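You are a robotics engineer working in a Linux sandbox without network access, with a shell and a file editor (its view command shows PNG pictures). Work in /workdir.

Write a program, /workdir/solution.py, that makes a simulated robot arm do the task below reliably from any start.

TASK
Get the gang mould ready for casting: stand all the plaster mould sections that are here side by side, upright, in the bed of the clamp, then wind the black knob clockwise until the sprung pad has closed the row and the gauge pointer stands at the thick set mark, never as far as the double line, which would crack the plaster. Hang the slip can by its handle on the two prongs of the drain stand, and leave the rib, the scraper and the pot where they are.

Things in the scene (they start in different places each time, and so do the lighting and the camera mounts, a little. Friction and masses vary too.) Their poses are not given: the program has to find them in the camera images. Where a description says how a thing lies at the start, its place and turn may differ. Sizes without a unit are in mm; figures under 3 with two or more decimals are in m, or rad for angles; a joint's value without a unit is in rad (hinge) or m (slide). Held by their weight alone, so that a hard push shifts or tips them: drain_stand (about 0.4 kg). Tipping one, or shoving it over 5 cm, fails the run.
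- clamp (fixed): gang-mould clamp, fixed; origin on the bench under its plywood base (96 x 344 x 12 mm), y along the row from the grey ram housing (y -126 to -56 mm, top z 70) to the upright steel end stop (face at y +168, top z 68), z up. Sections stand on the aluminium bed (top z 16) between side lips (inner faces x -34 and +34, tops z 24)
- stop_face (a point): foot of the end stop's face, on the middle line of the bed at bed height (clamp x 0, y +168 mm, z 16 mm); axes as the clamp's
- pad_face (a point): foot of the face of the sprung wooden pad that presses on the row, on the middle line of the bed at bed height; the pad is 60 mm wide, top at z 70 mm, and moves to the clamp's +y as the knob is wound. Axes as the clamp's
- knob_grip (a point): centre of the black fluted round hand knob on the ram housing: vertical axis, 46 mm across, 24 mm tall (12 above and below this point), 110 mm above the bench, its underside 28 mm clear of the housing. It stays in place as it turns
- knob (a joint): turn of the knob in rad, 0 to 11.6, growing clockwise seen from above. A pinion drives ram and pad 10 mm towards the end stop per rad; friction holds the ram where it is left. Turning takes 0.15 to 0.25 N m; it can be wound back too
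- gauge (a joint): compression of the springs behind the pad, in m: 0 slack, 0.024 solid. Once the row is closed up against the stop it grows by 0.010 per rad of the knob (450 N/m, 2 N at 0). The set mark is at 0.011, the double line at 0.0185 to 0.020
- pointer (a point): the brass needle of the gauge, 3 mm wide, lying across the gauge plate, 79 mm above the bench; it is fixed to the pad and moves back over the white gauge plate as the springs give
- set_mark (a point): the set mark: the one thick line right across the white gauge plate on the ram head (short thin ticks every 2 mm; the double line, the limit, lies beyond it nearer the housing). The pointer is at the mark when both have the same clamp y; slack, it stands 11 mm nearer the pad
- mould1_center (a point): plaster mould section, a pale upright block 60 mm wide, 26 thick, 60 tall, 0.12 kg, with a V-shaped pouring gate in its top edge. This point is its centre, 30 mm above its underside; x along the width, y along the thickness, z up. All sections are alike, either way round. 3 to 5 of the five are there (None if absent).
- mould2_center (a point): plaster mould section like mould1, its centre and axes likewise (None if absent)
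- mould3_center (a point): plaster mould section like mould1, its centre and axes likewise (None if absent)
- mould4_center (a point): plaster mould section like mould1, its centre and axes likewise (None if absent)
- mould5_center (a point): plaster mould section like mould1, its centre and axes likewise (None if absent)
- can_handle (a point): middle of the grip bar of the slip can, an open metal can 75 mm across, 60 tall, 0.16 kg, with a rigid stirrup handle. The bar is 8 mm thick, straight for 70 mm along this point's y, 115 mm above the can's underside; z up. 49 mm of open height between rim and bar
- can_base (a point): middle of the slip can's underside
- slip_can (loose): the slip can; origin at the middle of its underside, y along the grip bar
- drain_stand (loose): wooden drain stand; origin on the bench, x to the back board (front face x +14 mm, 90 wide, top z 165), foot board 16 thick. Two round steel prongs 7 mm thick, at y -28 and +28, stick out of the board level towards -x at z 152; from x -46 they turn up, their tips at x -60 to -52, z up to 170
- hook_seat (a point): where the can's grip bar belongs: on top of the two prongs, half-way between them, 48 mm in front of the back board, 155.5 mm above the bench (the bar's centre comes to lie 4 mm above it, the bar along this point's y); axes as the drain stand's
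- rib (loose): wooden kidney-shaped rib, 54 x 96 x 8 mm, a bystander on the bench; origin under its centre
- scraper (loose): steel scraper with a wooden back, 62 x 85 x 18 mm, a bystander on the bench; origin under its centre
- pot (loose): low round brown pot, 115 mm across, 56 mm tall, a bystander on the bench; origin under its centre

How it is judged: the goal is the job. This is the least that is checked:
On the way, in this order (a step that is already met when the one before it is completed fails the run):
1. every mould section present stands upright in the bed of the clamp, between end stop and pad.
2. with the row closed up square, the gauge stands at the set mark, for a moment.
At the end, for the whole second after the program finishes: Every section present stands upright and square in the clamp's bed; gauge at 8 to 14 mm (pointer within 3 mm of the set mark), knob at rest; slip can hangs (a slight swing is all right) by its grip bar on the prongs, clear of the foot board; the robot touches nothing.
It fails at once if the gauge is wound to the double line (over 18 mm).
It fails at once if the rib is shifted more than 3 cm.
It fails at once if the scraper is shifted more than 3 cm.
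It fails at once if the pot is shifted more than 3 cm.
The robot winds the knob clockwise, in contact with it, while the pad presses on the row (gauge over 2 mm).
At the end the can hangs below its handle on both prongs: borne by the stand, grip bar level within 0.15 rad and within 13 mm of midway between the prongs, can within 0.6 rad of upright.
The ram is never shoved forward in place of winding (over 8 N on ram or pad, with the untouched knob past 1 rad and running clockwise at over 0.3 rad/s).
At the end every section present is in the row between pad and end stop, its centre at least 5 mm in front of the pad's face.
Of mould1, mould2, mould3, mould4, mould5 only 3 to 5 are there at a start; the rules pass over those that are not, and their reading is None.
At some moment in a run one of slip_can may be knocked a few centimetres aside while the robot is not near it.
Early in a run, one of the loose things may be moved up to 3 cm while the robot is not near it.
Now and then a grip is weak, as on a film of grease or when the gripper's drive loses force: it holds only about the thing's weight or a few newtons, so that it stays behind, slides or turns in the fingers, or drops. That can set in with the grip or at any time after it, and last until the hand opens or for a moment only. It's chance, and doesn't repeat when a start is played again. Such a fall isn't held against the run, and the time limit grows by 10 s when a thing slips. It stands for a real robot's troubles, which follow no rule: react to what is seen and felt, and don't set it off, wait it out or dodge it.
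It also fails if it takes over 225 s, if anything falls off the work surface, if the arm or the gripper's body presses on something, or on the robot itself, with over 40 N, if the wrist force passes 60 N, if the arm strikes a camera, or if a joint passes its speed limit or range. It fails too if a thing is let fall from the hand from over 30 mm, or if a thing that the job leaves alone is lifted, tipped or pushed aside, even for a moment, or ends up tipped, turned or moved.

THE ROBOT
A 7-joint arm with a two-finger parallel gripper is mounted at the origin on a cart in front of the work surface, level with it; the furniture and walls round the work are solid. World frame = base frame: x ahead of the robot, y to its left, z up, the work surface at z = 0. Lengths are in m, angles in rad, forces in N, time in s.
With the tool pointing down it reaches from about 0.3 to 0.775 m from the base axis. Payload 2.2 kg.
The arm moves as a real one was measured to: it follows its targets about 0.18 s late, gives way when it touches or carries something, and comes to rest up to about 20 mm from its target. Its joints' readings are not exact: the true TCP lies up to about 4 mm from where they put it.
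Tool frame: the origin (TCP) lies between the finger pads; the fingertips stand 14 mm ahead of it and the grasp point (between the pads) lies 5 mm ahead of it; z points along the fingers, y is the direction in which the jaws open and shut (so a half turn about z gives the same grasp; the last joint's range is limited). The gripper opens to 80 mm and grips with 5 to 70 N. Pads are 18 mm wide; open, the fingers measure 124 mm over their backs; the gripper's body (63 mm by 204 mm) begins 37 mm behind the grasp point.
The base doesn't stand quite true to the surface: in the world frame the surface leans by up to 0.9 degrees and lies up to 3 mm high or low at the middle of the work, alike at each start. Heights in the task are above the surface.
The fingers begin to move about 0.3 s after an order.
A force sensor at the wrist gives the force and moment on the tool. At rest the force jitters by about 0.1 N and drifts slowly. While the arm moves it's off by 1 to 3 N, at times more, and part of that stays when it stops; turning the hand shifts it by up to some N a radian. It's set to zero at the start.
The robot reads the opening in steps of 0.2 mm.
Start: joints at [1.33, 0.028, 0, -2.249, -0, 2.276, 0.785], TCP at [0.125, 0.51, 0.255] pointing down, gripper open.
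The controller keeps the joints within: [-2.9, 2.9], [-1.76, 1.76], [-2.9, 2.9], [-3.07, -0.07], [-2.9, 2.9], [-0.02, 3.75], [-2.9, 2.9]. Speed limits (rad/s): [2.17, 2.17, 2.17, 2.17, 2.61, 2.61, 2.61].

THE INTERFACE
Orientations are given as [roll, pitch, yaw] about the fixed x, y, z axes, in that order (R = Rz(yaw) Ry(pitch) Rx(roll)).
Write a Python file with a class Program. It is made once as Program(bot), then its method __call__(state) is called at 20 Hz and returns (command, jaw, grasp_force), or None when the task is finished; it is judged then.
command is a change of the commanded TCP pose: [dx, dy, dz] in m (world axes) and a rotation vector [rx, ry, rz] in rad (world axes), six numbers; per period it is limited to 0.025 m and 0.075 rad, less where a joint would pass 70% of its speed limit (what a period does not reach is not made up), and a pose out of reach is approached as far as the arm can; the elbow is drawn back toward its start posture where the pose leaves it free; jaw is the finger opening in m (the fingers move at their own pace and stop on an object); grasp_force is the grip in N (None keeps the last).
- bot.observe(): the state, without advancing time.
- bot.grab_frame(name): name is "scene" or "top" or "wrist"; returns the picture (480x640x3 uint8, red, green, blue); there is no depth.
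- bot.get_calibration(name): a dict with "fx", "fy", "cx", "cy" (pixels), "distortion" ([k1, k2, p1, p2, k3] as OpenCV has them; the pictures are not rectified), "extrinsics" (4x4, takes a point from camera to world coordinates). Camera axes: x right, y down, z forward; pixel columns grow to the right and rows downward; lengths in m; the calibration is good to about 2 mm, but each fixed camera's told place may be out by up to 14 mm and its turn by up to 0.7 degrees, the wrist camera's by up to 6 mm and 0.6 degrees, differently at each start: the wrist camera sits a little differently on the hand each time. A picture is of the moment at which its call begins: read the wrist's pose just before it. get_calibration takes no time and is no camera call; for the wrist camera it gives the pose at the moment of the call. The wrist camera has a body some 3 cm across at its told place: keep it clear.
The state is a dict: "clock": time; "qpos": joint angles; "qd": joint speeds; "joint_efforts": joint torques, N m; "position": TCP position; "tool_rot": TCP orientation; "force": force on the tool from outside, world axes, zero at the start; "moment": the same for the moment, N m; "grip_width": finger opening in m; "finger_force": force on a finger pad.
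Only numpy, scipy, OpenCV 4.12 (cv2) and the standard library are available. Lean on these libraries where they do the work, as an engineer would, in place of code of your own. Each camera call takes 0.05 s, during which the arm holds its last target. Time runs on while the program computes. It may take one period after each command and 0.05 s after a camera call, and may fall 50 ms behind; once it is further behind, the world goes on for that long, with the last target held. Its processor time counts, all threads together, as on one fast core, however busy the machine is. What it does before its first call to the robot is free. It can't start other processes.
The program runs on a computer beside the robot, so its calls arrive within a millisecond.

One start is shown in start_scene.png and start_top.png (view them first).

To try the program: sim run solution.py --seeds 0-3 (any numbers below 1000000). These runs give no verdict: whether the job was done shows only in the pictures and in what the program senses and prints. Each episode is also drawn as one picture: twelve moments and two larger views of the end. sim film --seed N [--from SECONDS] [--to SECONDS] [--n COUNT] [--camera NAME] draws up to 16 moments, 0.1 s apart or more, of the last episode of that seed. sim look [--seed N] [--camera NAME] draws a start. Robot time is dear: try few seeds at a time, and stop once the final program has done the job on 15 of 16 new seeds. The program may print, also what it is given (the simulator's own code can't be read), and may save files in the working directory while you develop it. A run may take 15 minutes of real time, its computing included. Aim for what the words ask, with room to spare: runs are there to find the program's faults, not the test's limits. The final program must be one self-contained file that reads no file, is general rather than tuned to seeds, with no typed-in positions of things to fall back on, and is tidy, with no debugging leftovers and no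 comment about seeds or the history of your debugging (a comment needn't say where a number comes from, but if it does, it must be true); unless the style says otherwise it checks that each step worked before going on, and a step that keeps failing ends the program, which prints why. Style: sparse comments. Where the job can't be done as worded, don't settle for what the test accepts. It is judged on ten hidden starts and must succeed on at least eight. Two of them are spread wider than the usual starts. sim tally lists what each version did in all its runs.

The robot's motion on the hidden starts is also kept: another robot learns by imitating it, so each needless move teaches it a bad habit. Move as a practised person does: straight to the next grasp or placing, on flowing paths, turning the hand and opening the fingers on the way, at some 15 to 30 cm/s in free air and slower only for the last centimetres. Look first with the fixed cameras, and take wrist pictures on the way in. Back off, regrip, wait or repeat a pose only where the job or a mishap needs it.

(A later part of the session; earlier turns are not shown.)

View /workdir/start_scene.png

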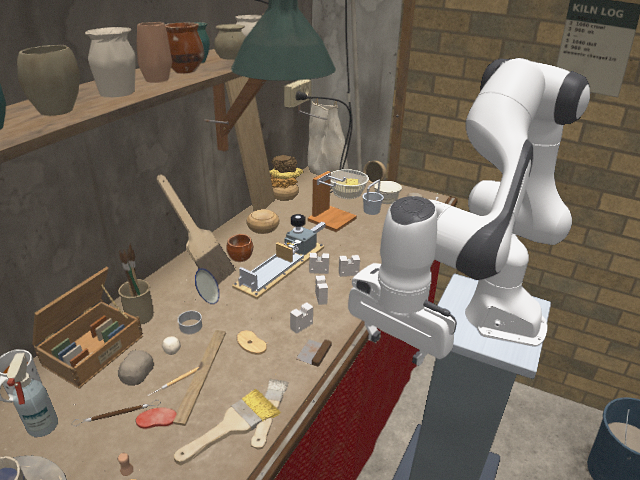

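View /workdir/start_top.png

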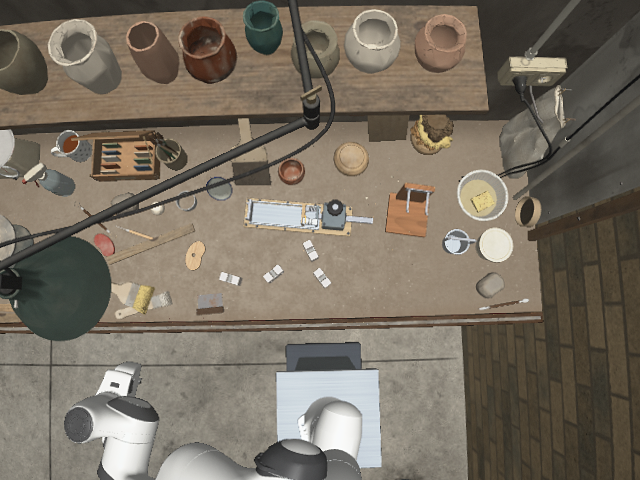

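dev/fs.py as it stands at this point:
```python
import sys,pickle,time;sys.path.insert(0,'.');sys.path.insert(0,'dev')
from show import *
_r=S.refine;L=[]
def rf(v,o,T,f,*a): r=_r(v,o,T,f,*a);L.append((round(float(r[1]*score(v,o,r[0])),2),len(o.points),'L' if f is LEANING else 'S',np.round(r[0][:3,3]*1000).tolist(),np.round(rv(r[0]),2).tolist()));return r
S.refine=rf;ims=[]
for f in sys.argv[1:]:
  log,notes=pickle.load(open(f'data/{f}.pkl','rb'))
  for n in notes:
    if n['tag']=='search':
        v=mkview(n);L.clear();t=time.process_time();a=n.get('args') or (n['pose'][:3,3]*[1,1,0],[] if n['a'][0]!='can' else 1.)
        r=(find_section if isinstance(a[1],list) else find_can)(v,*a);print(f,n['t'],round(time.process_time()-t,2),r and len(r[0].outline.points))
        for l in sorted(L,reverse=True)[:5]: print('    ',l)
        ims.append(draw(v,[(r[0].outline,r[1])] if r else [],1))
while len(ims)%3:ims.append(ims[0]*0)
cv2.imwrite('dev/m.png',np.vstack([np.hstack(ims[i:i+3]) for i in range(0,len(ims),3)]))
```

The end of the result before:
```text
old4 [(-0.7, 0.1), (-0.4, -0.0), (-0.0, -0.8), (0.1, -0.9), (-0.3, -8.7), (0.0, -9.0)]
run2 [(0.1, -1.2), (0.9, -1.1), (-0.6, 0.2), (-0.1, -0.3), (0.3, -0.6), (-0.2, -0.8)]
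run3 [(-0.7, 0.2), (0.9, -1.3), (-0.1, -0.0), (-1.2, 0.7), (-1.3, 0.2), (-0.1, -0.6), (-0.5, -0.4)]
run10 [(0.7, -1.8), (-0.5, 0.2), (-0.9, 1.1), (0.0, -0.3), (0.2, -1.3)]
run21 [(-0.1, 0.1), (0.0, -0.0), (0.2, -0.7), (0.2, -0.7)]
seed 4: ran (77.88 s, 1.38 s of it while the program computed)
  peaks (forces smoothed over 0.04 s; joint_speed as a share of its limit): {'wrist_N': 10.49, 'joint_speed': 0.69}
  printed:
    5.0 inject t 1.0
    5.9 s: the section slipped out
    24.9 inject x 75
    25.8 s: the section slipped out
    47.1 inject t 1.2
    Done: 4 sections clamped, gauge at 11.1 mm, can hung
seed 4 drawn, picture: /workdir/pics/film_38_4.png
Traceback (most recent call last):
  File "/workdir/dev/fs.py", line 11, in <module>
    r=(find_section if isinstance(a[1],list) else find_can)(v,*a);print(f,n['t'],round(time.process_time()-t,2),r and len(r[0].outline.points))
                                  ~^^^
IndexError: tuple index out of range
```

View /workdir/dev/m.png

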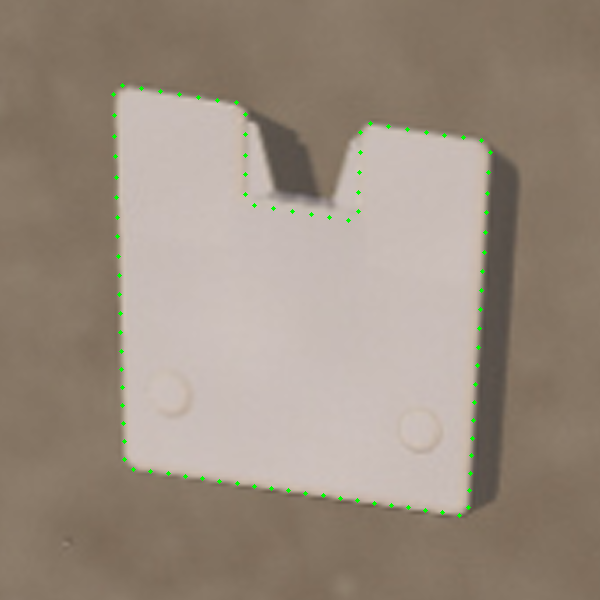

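```bash
cd /workdir && sed -i 's/isinstance(a\[1\],list)/len(a)==1/' dev/fs.py && python3 dev/fs.py run4; python3 dev/show.py 4 phases | awk '$1>24 && $1<56'; python3 dev/show.py 4 notes 44 52 | grep -v gauge; sim film --seed 4 --from 36 --to 51 --n 16 --camera wrist
```

View /workdir/dev/m.png

```text
run4 7.75 0.17 85
     (0.96, 85, 'S', [537.0, 197.0, -4.0], [-0.0, -0.0, -0.3])
     (0.94, 85, 'L', [537.0, 197.0, -4.0], [-0.01, -0.0, -0.29])
     (0.64, 85, 'S', [537.0, 197.0, -4.0], [0.0, 0.0, 2.85])
     (0.64, 85, 'S', [537.0, 197.0, -4.0], [-0.0, 0.0, 1.28])
     (0.64, 85, 'S', [537.0, 197.0, -4.0], [0.0, -0.0, -1.87])
run4 27.3 0.14 None
     (0.66, 56, 'L', [561.0, 90.0, -4.0], [0.0, 0.16, 2.94])
     (0.63, 60, 'L', [561.0, 90.0, -4.0], [0.0, 0.13, 2.94])
     (0.5, 85, 'S', [637.0, 34.0, 7.0], [0.0, -0.0, -0.17])
     (0.5, 85, 'S', [636.0, 33.0, 4.0], [-0.0, 0.0, -0.17])
     (0.5, 85, 'L', [637.0, 33.0, 6.0], [-0.0, -0.01, -0.17])
run4 28.3667 0.13 None
     (0.66, 60, 'L', [560.0, 90.0, -5.0], [0.01, 0.12, 2.94])
     (0.63, 56, 'L', [562.0, 90.0, -4.0], [0.01, 0.16, 2.95])
     (0.61, 56, 'L', [566.0, 91.0, 1.0], [-0.01, 0.19, 2.95])
     (0.5, 85, 'S', [637.0, 34.0, 12.0], [0.0, -0.0, -0.18])
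     (0.5, 85, 'L', [637.0, 34.0, 12.0], [0.01, -0.0, -0.18])
run4 29.4167 0.13 60
     (0.74, 60, 'L', [560.0, 90.0, -6.0], [0.01, 0.11, 2.94])
     (0.66, 56, 'L', [566.0, 91.0, 3.0], [-0.02, 0.19, 2.96])
     (0.65, 56, 'L', [561.0, 90.0, -5.0], [0.01, 0.15, 2.95])
     (0.64, 60, 'L', [566.0, 92.0, 3.0], [-0.02, 0.15, 2.95])
     (0.5, 85, 'S', [636.0, 34.0, 16.0], [-0.0, -0.0, -0.17])
24.55 load_section/place/until [ 1.7  2.4 -0.5]
25.40 load_section/place/set_down [-1.7 -1.2 -1.4]
25.75 let_go/release [-0.   1.4  0.4]
26.35 load_section/find_lost_sections/search/fly [ 0.6  1.  -0.5]
26.45 load_section/find_lost_sections/search/fly/until [ 0.3  0.5 -0.3]
26.95 load_section/find_lost_sections/search/until [-3.7 -3.3  3. ]
27.47 load_section/find_lost_sections/search/fly [ 3.7  2.  -1.6]
27.57 load_section/find_lost_sections/search/fly/until [ 4.1  2.  -1.3]
28.07 load_section/find_lost_sections/search/until [-2.7 -1.   7.6]
28.52 load_section/find_lost_sections/search/fly [-0.7  0.1 -2.9]
28.62 load_section/find_lost_sections/search/fly/until [-0.6  0.3 -2.4]
29.12 load_section/find_lost_sections/search/until [-0.3  0.   8.1]
29.59 load_section/pick/fly [ 1.5  0.4 -3.1]
30.59 load_section/pick/fly/until [ 0.4 -0.  -1.5]
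31.59 load_section/pick/grip/until [-0.   0.5 -1.3]
31.94 load_section/pick/grip [-0.1 -0.1  1. ]
32.19 load_section/place/fly [-1.  -0.6  0.5]
32.49 load_section/place/until [-1.  -0.6  0.5]
33.34 load_section/place/set_down [-1.   1.5 -2. ]
34.44 load_section/place/release [ 1.2 -1.9 -0.2]
35.08 load_section/rearrange/shift/pick/fly [-0.8 -1.3 -1.7]
36.58 load_section/rearrange/shift/pick/fly/until [ 1.  -0.  -0.7]
37.58 load_section/rearrange/shift/pick/grip/until [ 0.1 -0.5  0.5]
37.92 load_section/rearrange/shift/pick/grip [ 0.5 -0.9  0.3]
38.23 load_section/rearrange/shift/fly [-0.3  0.4  0.2]
40.83 load_section/rearrange/shift/fly/until [-0.3 -0.3  0.5]
41.62 load_section/rearrange/shift/set_down [ 1.1  0.4 -1.7]
42.33 load_section/rearrange/shift/release [ 0.1  1.1 -0.8]
42.73 load_section/rearrange/shift/pick/fly [-1.2  0.7  1.4]
44.23 load_section/rearrange/shift/pick/fly/until [ 4.5 -1.1  7.4]
45.13 load_section/rearrange/shift/pick/grip/until [-0.6 -5.1  0.9]
45.48 load_section/rearrange/shift/pick/grip [-2.6 -2.8  0.6]
45.83 load_section/rearrange/shift/fly [-1.8 -7.1  1.4]
47.23 load_section/rearrange/shift/fly/until [10.7  2.7  5.5]
48.02 load_section/rearrange/shift/until [2.7 7.6 2.8]
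48.62 load_section/rearrange/shift/release [ 3.3  1.2 -2.4]
48.98 load_section/pick/fly [ 5.  -0.  -0.9]
49.83 load_section/pick/fly/until [ 1.  -3.  -2.5]
50.77 load_section/pick/grip/until [ 2.7 -2.7  0.5]
51.12 load_section/pick/grip [ 2.  -5.7  1.3]
51.38 load_section/place/fly [ 1.1 -5.2  1.2]
52.17 load_section/place/until [ 2.2 -5.9 -2.4]
52.98 load_section/place/set_down [ 0.1 -3.1  1.1]
54.02 load_section/place/release [ 1.2 -0.8 -0.2]
54.38 load_section/go_to_knob/fly [ 0.5 -0.4 -1. ]
55.98 load_section/go_to_knob/fly/until [3.4 1.1 1.2]
44.08 locate s0 [488.6 202.4  -5.4] [   0.    -0.1 2845.1] 0.96 tcp [484.  193.4  75.7] 
44.08 locate clamp [627.  -10.1  -3.7] [  -8.2   -6.6 -173.2] 0.64 tcp [484.  193.4  75.7] 
44.93 locate s0 [488.6 202.9  -4.8] [   0.1   -0.1 2847.8] 0.96 tcp [489.5 185.1  47.6] 
49.17 locate s0 [488.2 164.2  -1.1] [   0.    -0.1 2843.7] 0.27 tcp [483.8 209.9  49.4] 
49.17 locate clamp [628.4 -12.4  -2.1] [  -9.8   -6.4 -170.7] 0.49 tcp [483.8 209.9  49.4] 
49.48 locate s0 [489.7 205.1  -3.6] [   0.1   -0.1 2780.6] 0.38 tcp [488.8 210.9  61.6] 
49.77 locate s0 [483.5 195.6  -5.2] [   0.2    0.  2872.4] 0.93 tcp [489.6 209.6 112.5] 
50.12 locate s0 [483.1 195.   -5.7] [   0.3    0.  2882.3] 0.93 tcp [488.  203.  112.7] 
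50.48 locate s0 [483.  195.1  -5.9] [   0.4   -0.  2884.7] 0.9 tcp [484.5 196.9  97.7] 
51.42 held s0 [-4.1 -0.1 48.5] [ 3141.6    -0.  -1570.8] 0.67 tcp [482.1 199.9  42.6] 
picture: /workdir/pics/part_0_4.png
```

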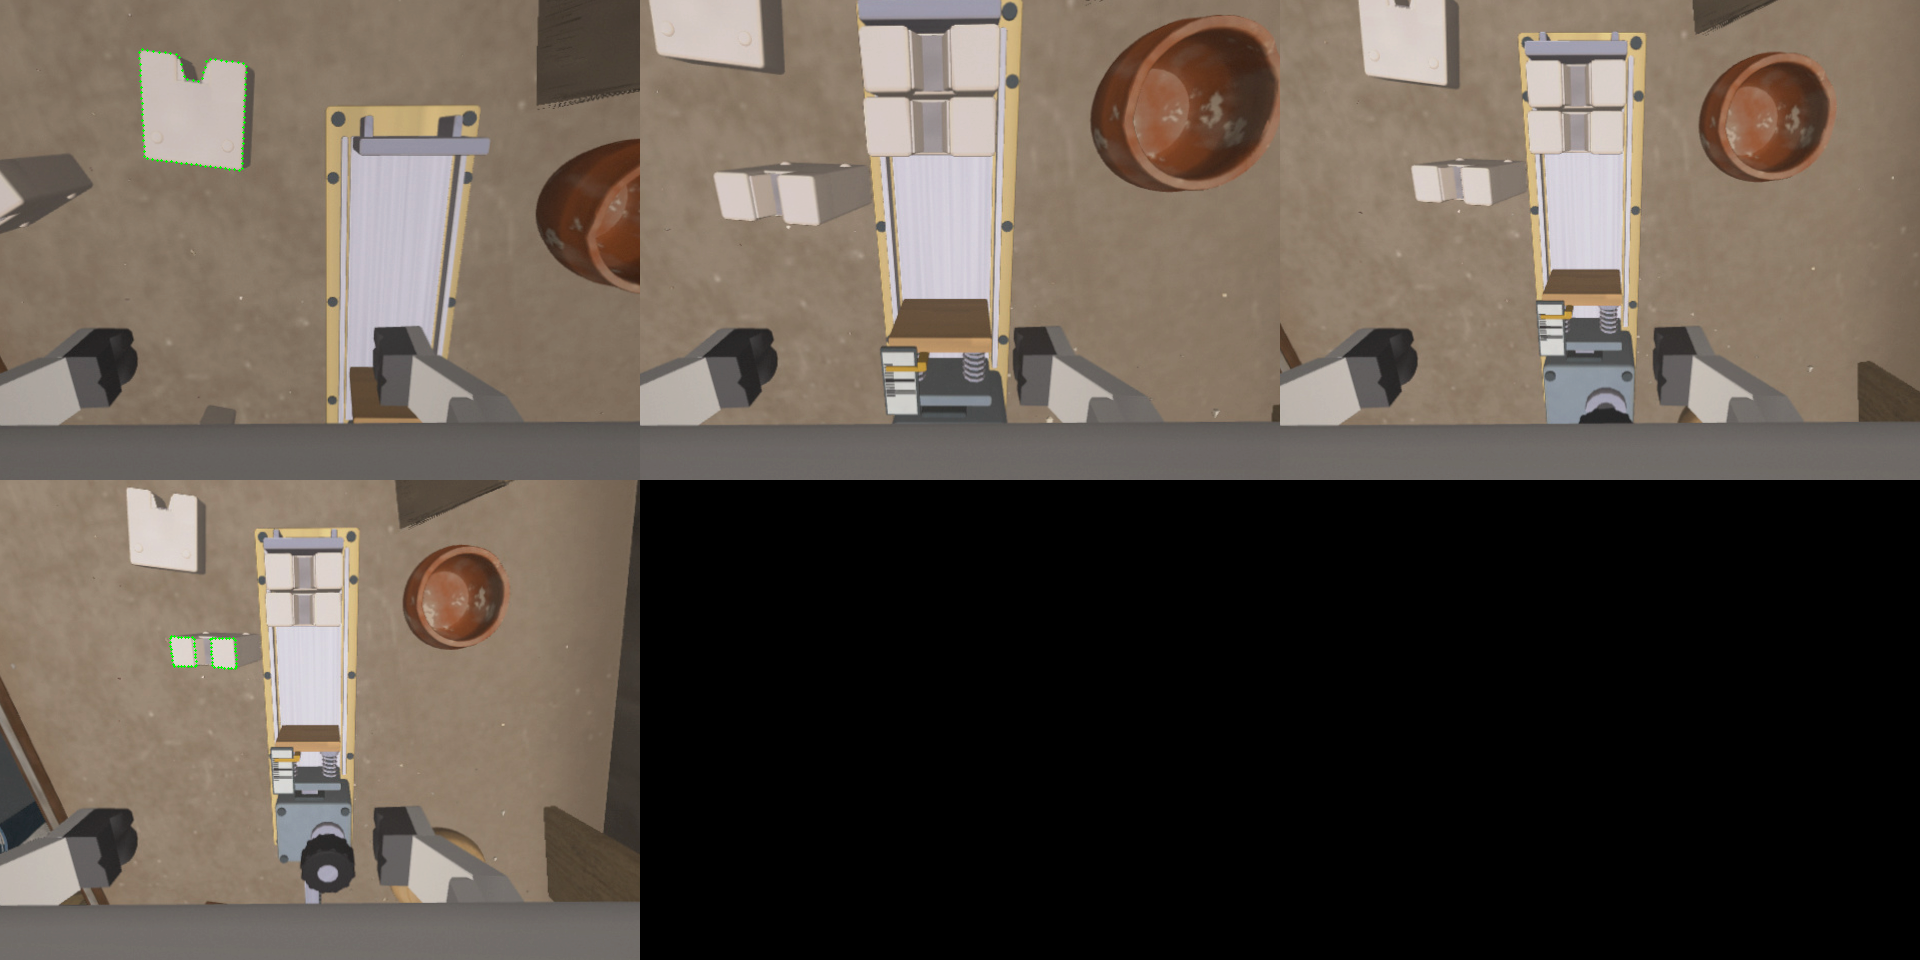

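View /workdir/pics/part_0_4.png

```bash
cd /workdir && python3 - <<'E'
import pickle,sys,numpy as np
sys.path.insert(0,'.')
np.set_printoptions(precision=2,suppress=True,linewidth=200)
log,n=pickle.load(open('data/run4.pkl','rb'))
for l in log[::8]:
    if 35<l['st']['clock']<54: print(round(l['st']['clock'],1),l['st']['qpos'],l['plan'],l['err'][:3]*1000,l['st']['force'])
E
```

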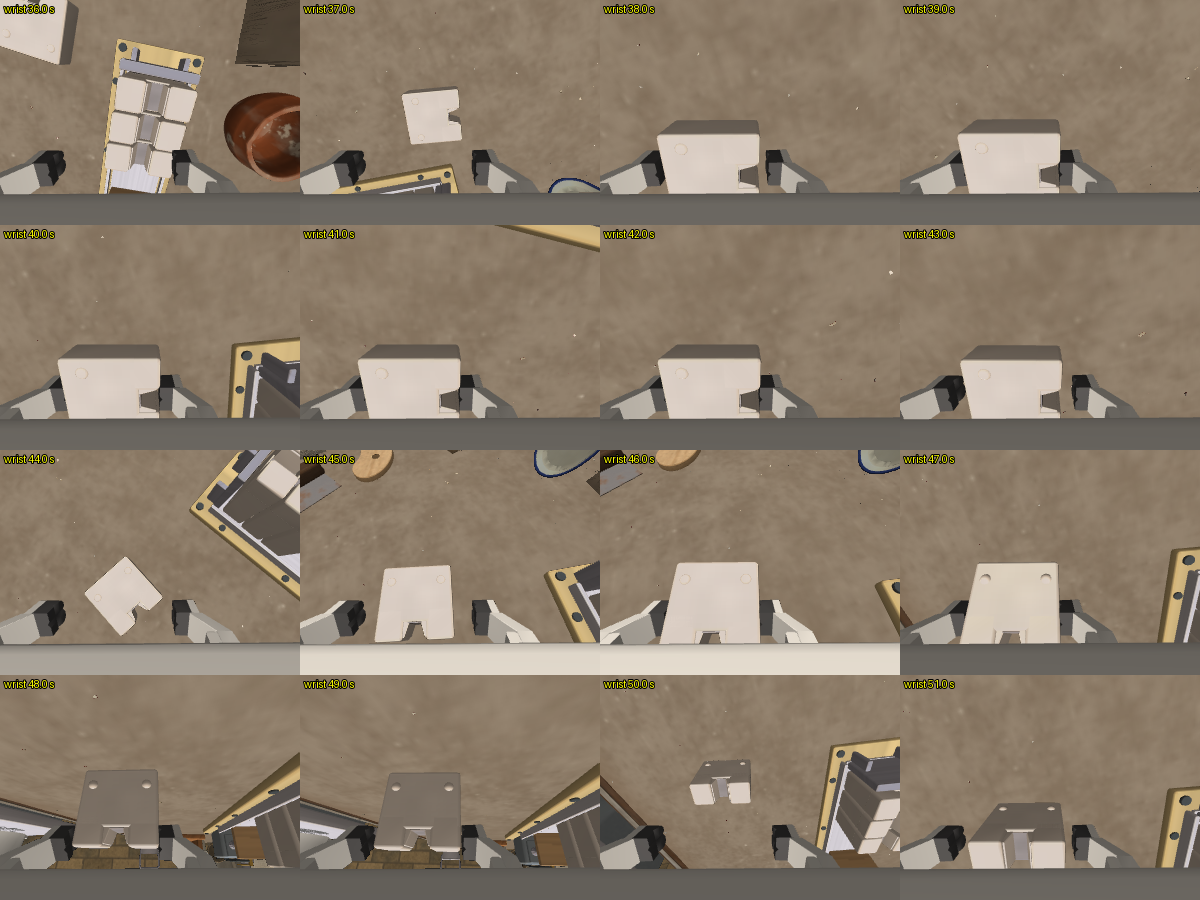

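```text
35.3 [ 0.13  0.7   0.   -1.81 -0.04  2.51 -0.43] [ 0.64  0.08  0.08  1.4   0.01 -0.01] [-0.91 -0.62 -1.73] [ 0.42 -0.14 -0.47]
35.7 [ 0.13  0.63  0.   -1.82 -0.04  2.46 -0.43] [ 0.63  0.1   0.1   1.6   0.01 -0.01] [-1.3   0.47  1.84] [ 0.67  0.21 -0.02]
36.1 [ 0.13  0.56  0.05 -1.92 -0.08  2.49 -0.7 ] [ 0.59  0.14  0.1   2.11  0.   -0.  ] [0.54 0.38 0.49] [ 0.93 -0.49 -0.15]
36.6 [ 0.12  0.5   0.14 -2.04 -0.15  2.53 -1.11] [ 0.55  0.18  0.1   2.63  0.   -0.  ] [ 0.99 -0.01 -0.68] [ 2.25 -1.4   0.81]
37.0 [ 0.11  0.47  0.22 -2.12 -0.2   2.57 -1.48] [0.54 0.2  0.07 2.85 0.   0.  ] [0.15 1.6  1.07] [ 3.77 -0.44 -0.04]
37.5 [ 0.18  0.57  0.17 -2.11 -0.22  2.67 -1.52] [0.54 0.2  0.02 2.85 0.   0.  ] [ 0.81 -1.36  0.07] [ 4.15 -0.97  0.27]
37.9 [ 0.21  0.64  0.13 -2.09 -0.23  2.72 -1.52] [0.54 0.2  0.02 2.85 0.   0.  ] [ 0.5  -0.87  0.26] [ 3.68 -1.02 -0.6 ]
38.4 [ 0.21  0.64  0.12 -2.09 -0.22  2.72 -1.54] [0.54 0.2  0.02 2.82 0.   0.  ] [-0.44  0.46  0.16] [ 3.59 -1.15  1.44]
38.8 [ 0.25  0.6   0.09 -2.11 -0.14  2.7  -1.48] [0.53 0.2  0.05 2.4  0.   0.  ] [-2.3   1.27  3.57] [ 2.88 -1.25 -1.93]
39.2 [ 0.37  0.53 -0.   -2.16 -0.02  2.69 -1.06] [0.52 0.2  0.05 1.88 0.   0.  ] [ 2.15  0.03 -1.47] [ 1.91 -0.56 -1.14]
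39.7 [ 0.48  0.53 -0.1  -2.17  0.09  2.7  -0.59] [0.51 0.2  0.05 1.36 0.   0.  ] [-0.05 -0.18  0.96] [ 1.33 -0.47 -1.03]
40.1 [ 0.57  0.52 -0.17 -2.2   0.17  2.71 -0.14] [0.51 0.2  0.05 0.84 0.   0.  ] [-0.19 -0.16 -0.22] [-0.5   1.09 -1.12]
40.5 [ 0.65  0.52 -0.24 -2.22  0.25  2.71  0.33] [0.5  0.2  0.05 0.32 0.   0.  ] [-0.18  0.05 -0.03] [-0.39  1.69 -0.88]
40.9 [ 0.72  0.51 -0.3  -2.24  0.32  2.71  0.83] [ 0.49  0.2   0.05 -0.18  0.    0.  ] [-0.64  0.24  0.64] [ 0.28  3.17 -1.39]
41.3 [ 0.76  0.51 -0.32 -2.25  0.36  2.72  1.21] [ 0.49  0.2   0.04 -0.29  0.    0.  ] [ 0.06 -0.99 -0.  ] [ 1.27  4.51 -1.32]
41.8 [ 0.7   0.54 -0.27 -2.26  0.36  2.76  1.24] [ 0.49  0.2   0.03 -0.29  0.    0.  ] [1.34 3.2  0.31] [ 1.27  3.65 -1.44]
42.2 [ 0.68  0.55 -0.24 -2.25  0.33  2.77  1.26] [ 0.49  0.2   0.02 -0.29  0.    0.  ] [ 0.92 -0.56 -1.76] [ 1.19  4.13 -0.72]
42.6 [ 0.64  0.58 -0.2  -2.24  0.3   2.79  1.28] [ 0.49  0.2   0.02 -0.29  0.    0.  ] [-0.2   0.73  1.41] [ 0.98  4.34 -0.13]
43.0 [ 0.61  0.57 -0.19 -2.24  0.25  2.79  1.31] [ 0.49  0.2   0.06 -0.17 -0.06  0.  ] [-2.01  0.    0.66] [ 1.18  4.36 -1.  ]
43.5 [ 0.62  0.38 -0.2  -2.38  0.03  2.88  1.25] [ 0.49  0.2   0.08  0.29 -0.29  0.  ] [ 1.62 -0.08 -4.19] [0.52 3.99 0.36]
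43.9 [ 0.34  0.38  0.02 -2.52 -0.1   3.25  0.86] [ 0.49  0.19  0.08  0.75 -0.52  0.  ] [ 5.07 -0.15 -1.21] [-0.33  2.32 -1.53]
44.3 [-0.17  0.52  0.37 -2.53 -0.51  3.47  0.65] [ 0.49  0.19  0.08  1.19 -0.74  0.  ] [ 6.74 -4.15  7.54] [-1.43  0.93 -1.42]
44.7 [-0.7   0.83  0.74 -2.41 -1.01  3.31  0.47] [ 0.48  0.19  0.04  1.27 -0.79  0.  ] [  7.43 -11.45  11.58] [-0.84  0.7  -2.31]
45.2 [-0.84  1.08  0.8  -2.34 -1.04  3.25  0.22] [ 0.48  0.19  0.02  1.28 -0.79  0.  ] [-1.63 -6.14 -1.25] [-0.25  0.6  -1.51]
45.6 [-0.82  1.11  0.77 -2.33 -0.94  3.27  0.08] [ 0.48  0.19  0.02  1.28 -0.79  0.  ] [-2.87 -3.52  2.2 ] [-0.24 -0.09 -2.28]
46.1 [-0.82  1.11  0.79 -2.35 -0.83  3.27 -0.02] [ 0.48  0.19  0.04  1.28 -0.69  0.  ] [ -0.17 -10.1    0.09] [ 0.02 -0.82 -4.16]
46.6 [-0.78  0.8   0.87 -2.43 -0.63  3.09  0.02] [ 0.49  0.2   0.07  1.28 -0.2   0.  ] [7.42 1.65 4.59] [-0.2  -1.15 -2.23]
47.0 [-0.31  0.53  0.62 -2.3  -0.58  2.66  0.3 ] [0.49 0.2  0.07 1.28 0.32 0.  ] [13.39  4.67 10.4 ] [ 1.55 -0.84 -0.71]
47.4 [ 0.13  0.6   0.36 -1.98 -0.65  2.05  0.45] [0.49 0.21 0.07 1.28 0.75 0.  ] [ 5.06 13.18  8.08] [ 0.77  0.84 -0.36]
47.8 [ 0.39  0.75  0.2  -1.75 -0.66  1.73  0.48] [ 0.49  0.21  0.05  1.28  0.79 -0.  ] [4.95 4.43 8.89] [0.87 3.08 0.43]
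48.2 [ 0.44  0.75  0.14 -1.74 -0.63  1.74  0.48] [ 0.49  0.21  0.05  1.28  0.79 -0.  ] [ 2.44  7.12 -2.87] [-0.75  0.69 10.85]
48.6 [ 0.5   0.75  0.08 -1.74 -0.58  1.77  0.45] [ 0.49  0.21  0.05  1.28  0.79 -0.  ] [ 3.29  1.24 -2.41] [1.76 1.05 5.85]
49.0 [ 0.54  0.74  0.03 -1.76 -0.54  1.8   0.42] [ 0.49  0.21  0.05  1.28  0.78 -0.  ] [ 6.12 -1.17  0.71] [1.09 1.79 1.16]
49.5 [ 0.57  0.66 -0.02 -1.83 -0.48  1.89  0.37] [ 0.49  0.21  0.11  1.28  0.46 -0.  ] [ 2.28 -3.93  6.12] [ 1.99  1.01 -0.52]
50.0 [ 0.45  0.37 -0.02 -2.16 -0.31  2.32  0.2 ] [ 0.49  0.2   0.11  1.28  0.03 -0.  ] [ 0.97  6.78 -2.59] [-0.13 -1.01  1.51]
50.4 [ 0.34  0.33  0.05 -2.32 -0.08  2.65 -0.03] [ 0.48  0.2   0.07  1.31  0.   -0.  ] [1.49 1.78 1.05] [-0.05 -0.03 -0.56]
50.9 [ 0.34  0.44  0.05 -2.31 -0.08  2.75 -0.05] [ 0.48  0.2   0.04  1.31  0.   -0.  ] [ 2.08 -4.04 -0.52] [ 0.61  0.2  -0.39]
51.3 [ 0.34  0.48  0.05 -2.3  -0.08  2.78 -0.05] [ 0.48  0.2   0.04  1.31  0.   -0.  ] [ 1.68 -5.64  1.36] [ 1.    0.65 -0.34]
51.7 [ 0.34  0.47  0.04 -2.3  -0.08  2.78 -0.05] [ 0.48  0.19  0.07  1.31  0.   -0.  ] [ 0.52 -4.45  1.09] [ 0.24  0.19 -1.85]
52.2 [ 0.32  0.37  0.03 -2.32 -0.06  2.7  -0.13] [ 0.51  0.11  0.08  1.37  0.01 -0.  ] [ 2.16 -5.93 -2.35] [ 0.26  2.27 -0.81]
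52.6 [ 0.16  0.41  0.   -2.27 -0.05  2.68 -0.37] [ 0.57  0.06  0.08  1.4   0.01 -0.01] [ 0.85 -3.34  0.21] [ 0.05 -1.73 -1.65]
53.1 [ 0.11  0.55 -0.   -2.01 -0.03  2.56 -0.45] [ 0.63  0.06  0.08  1.4   0.01 -0.01] [ 1.42 -3.13  1.7 ] [ 0.35  0.7  -1.35]
53.5 [ 0.09  0.63 -0.   -1.87 -0.03  2.51 -0.47] [ 0.64  0.06  0.07  1.4   0.01 -0.01] [2.37 0.42 1.4 ] [ 0.91 -0.11 -0.46]
54.0 [ 0.11  0.66 -0.01 -1.85 -0.03  2.52 -0.47] [ 0.64  0.06  0.06  1.4   0.01 -0.01] [ 1.5  -0.97 -0.33] [ 0.96  0.05 -1.56]
```

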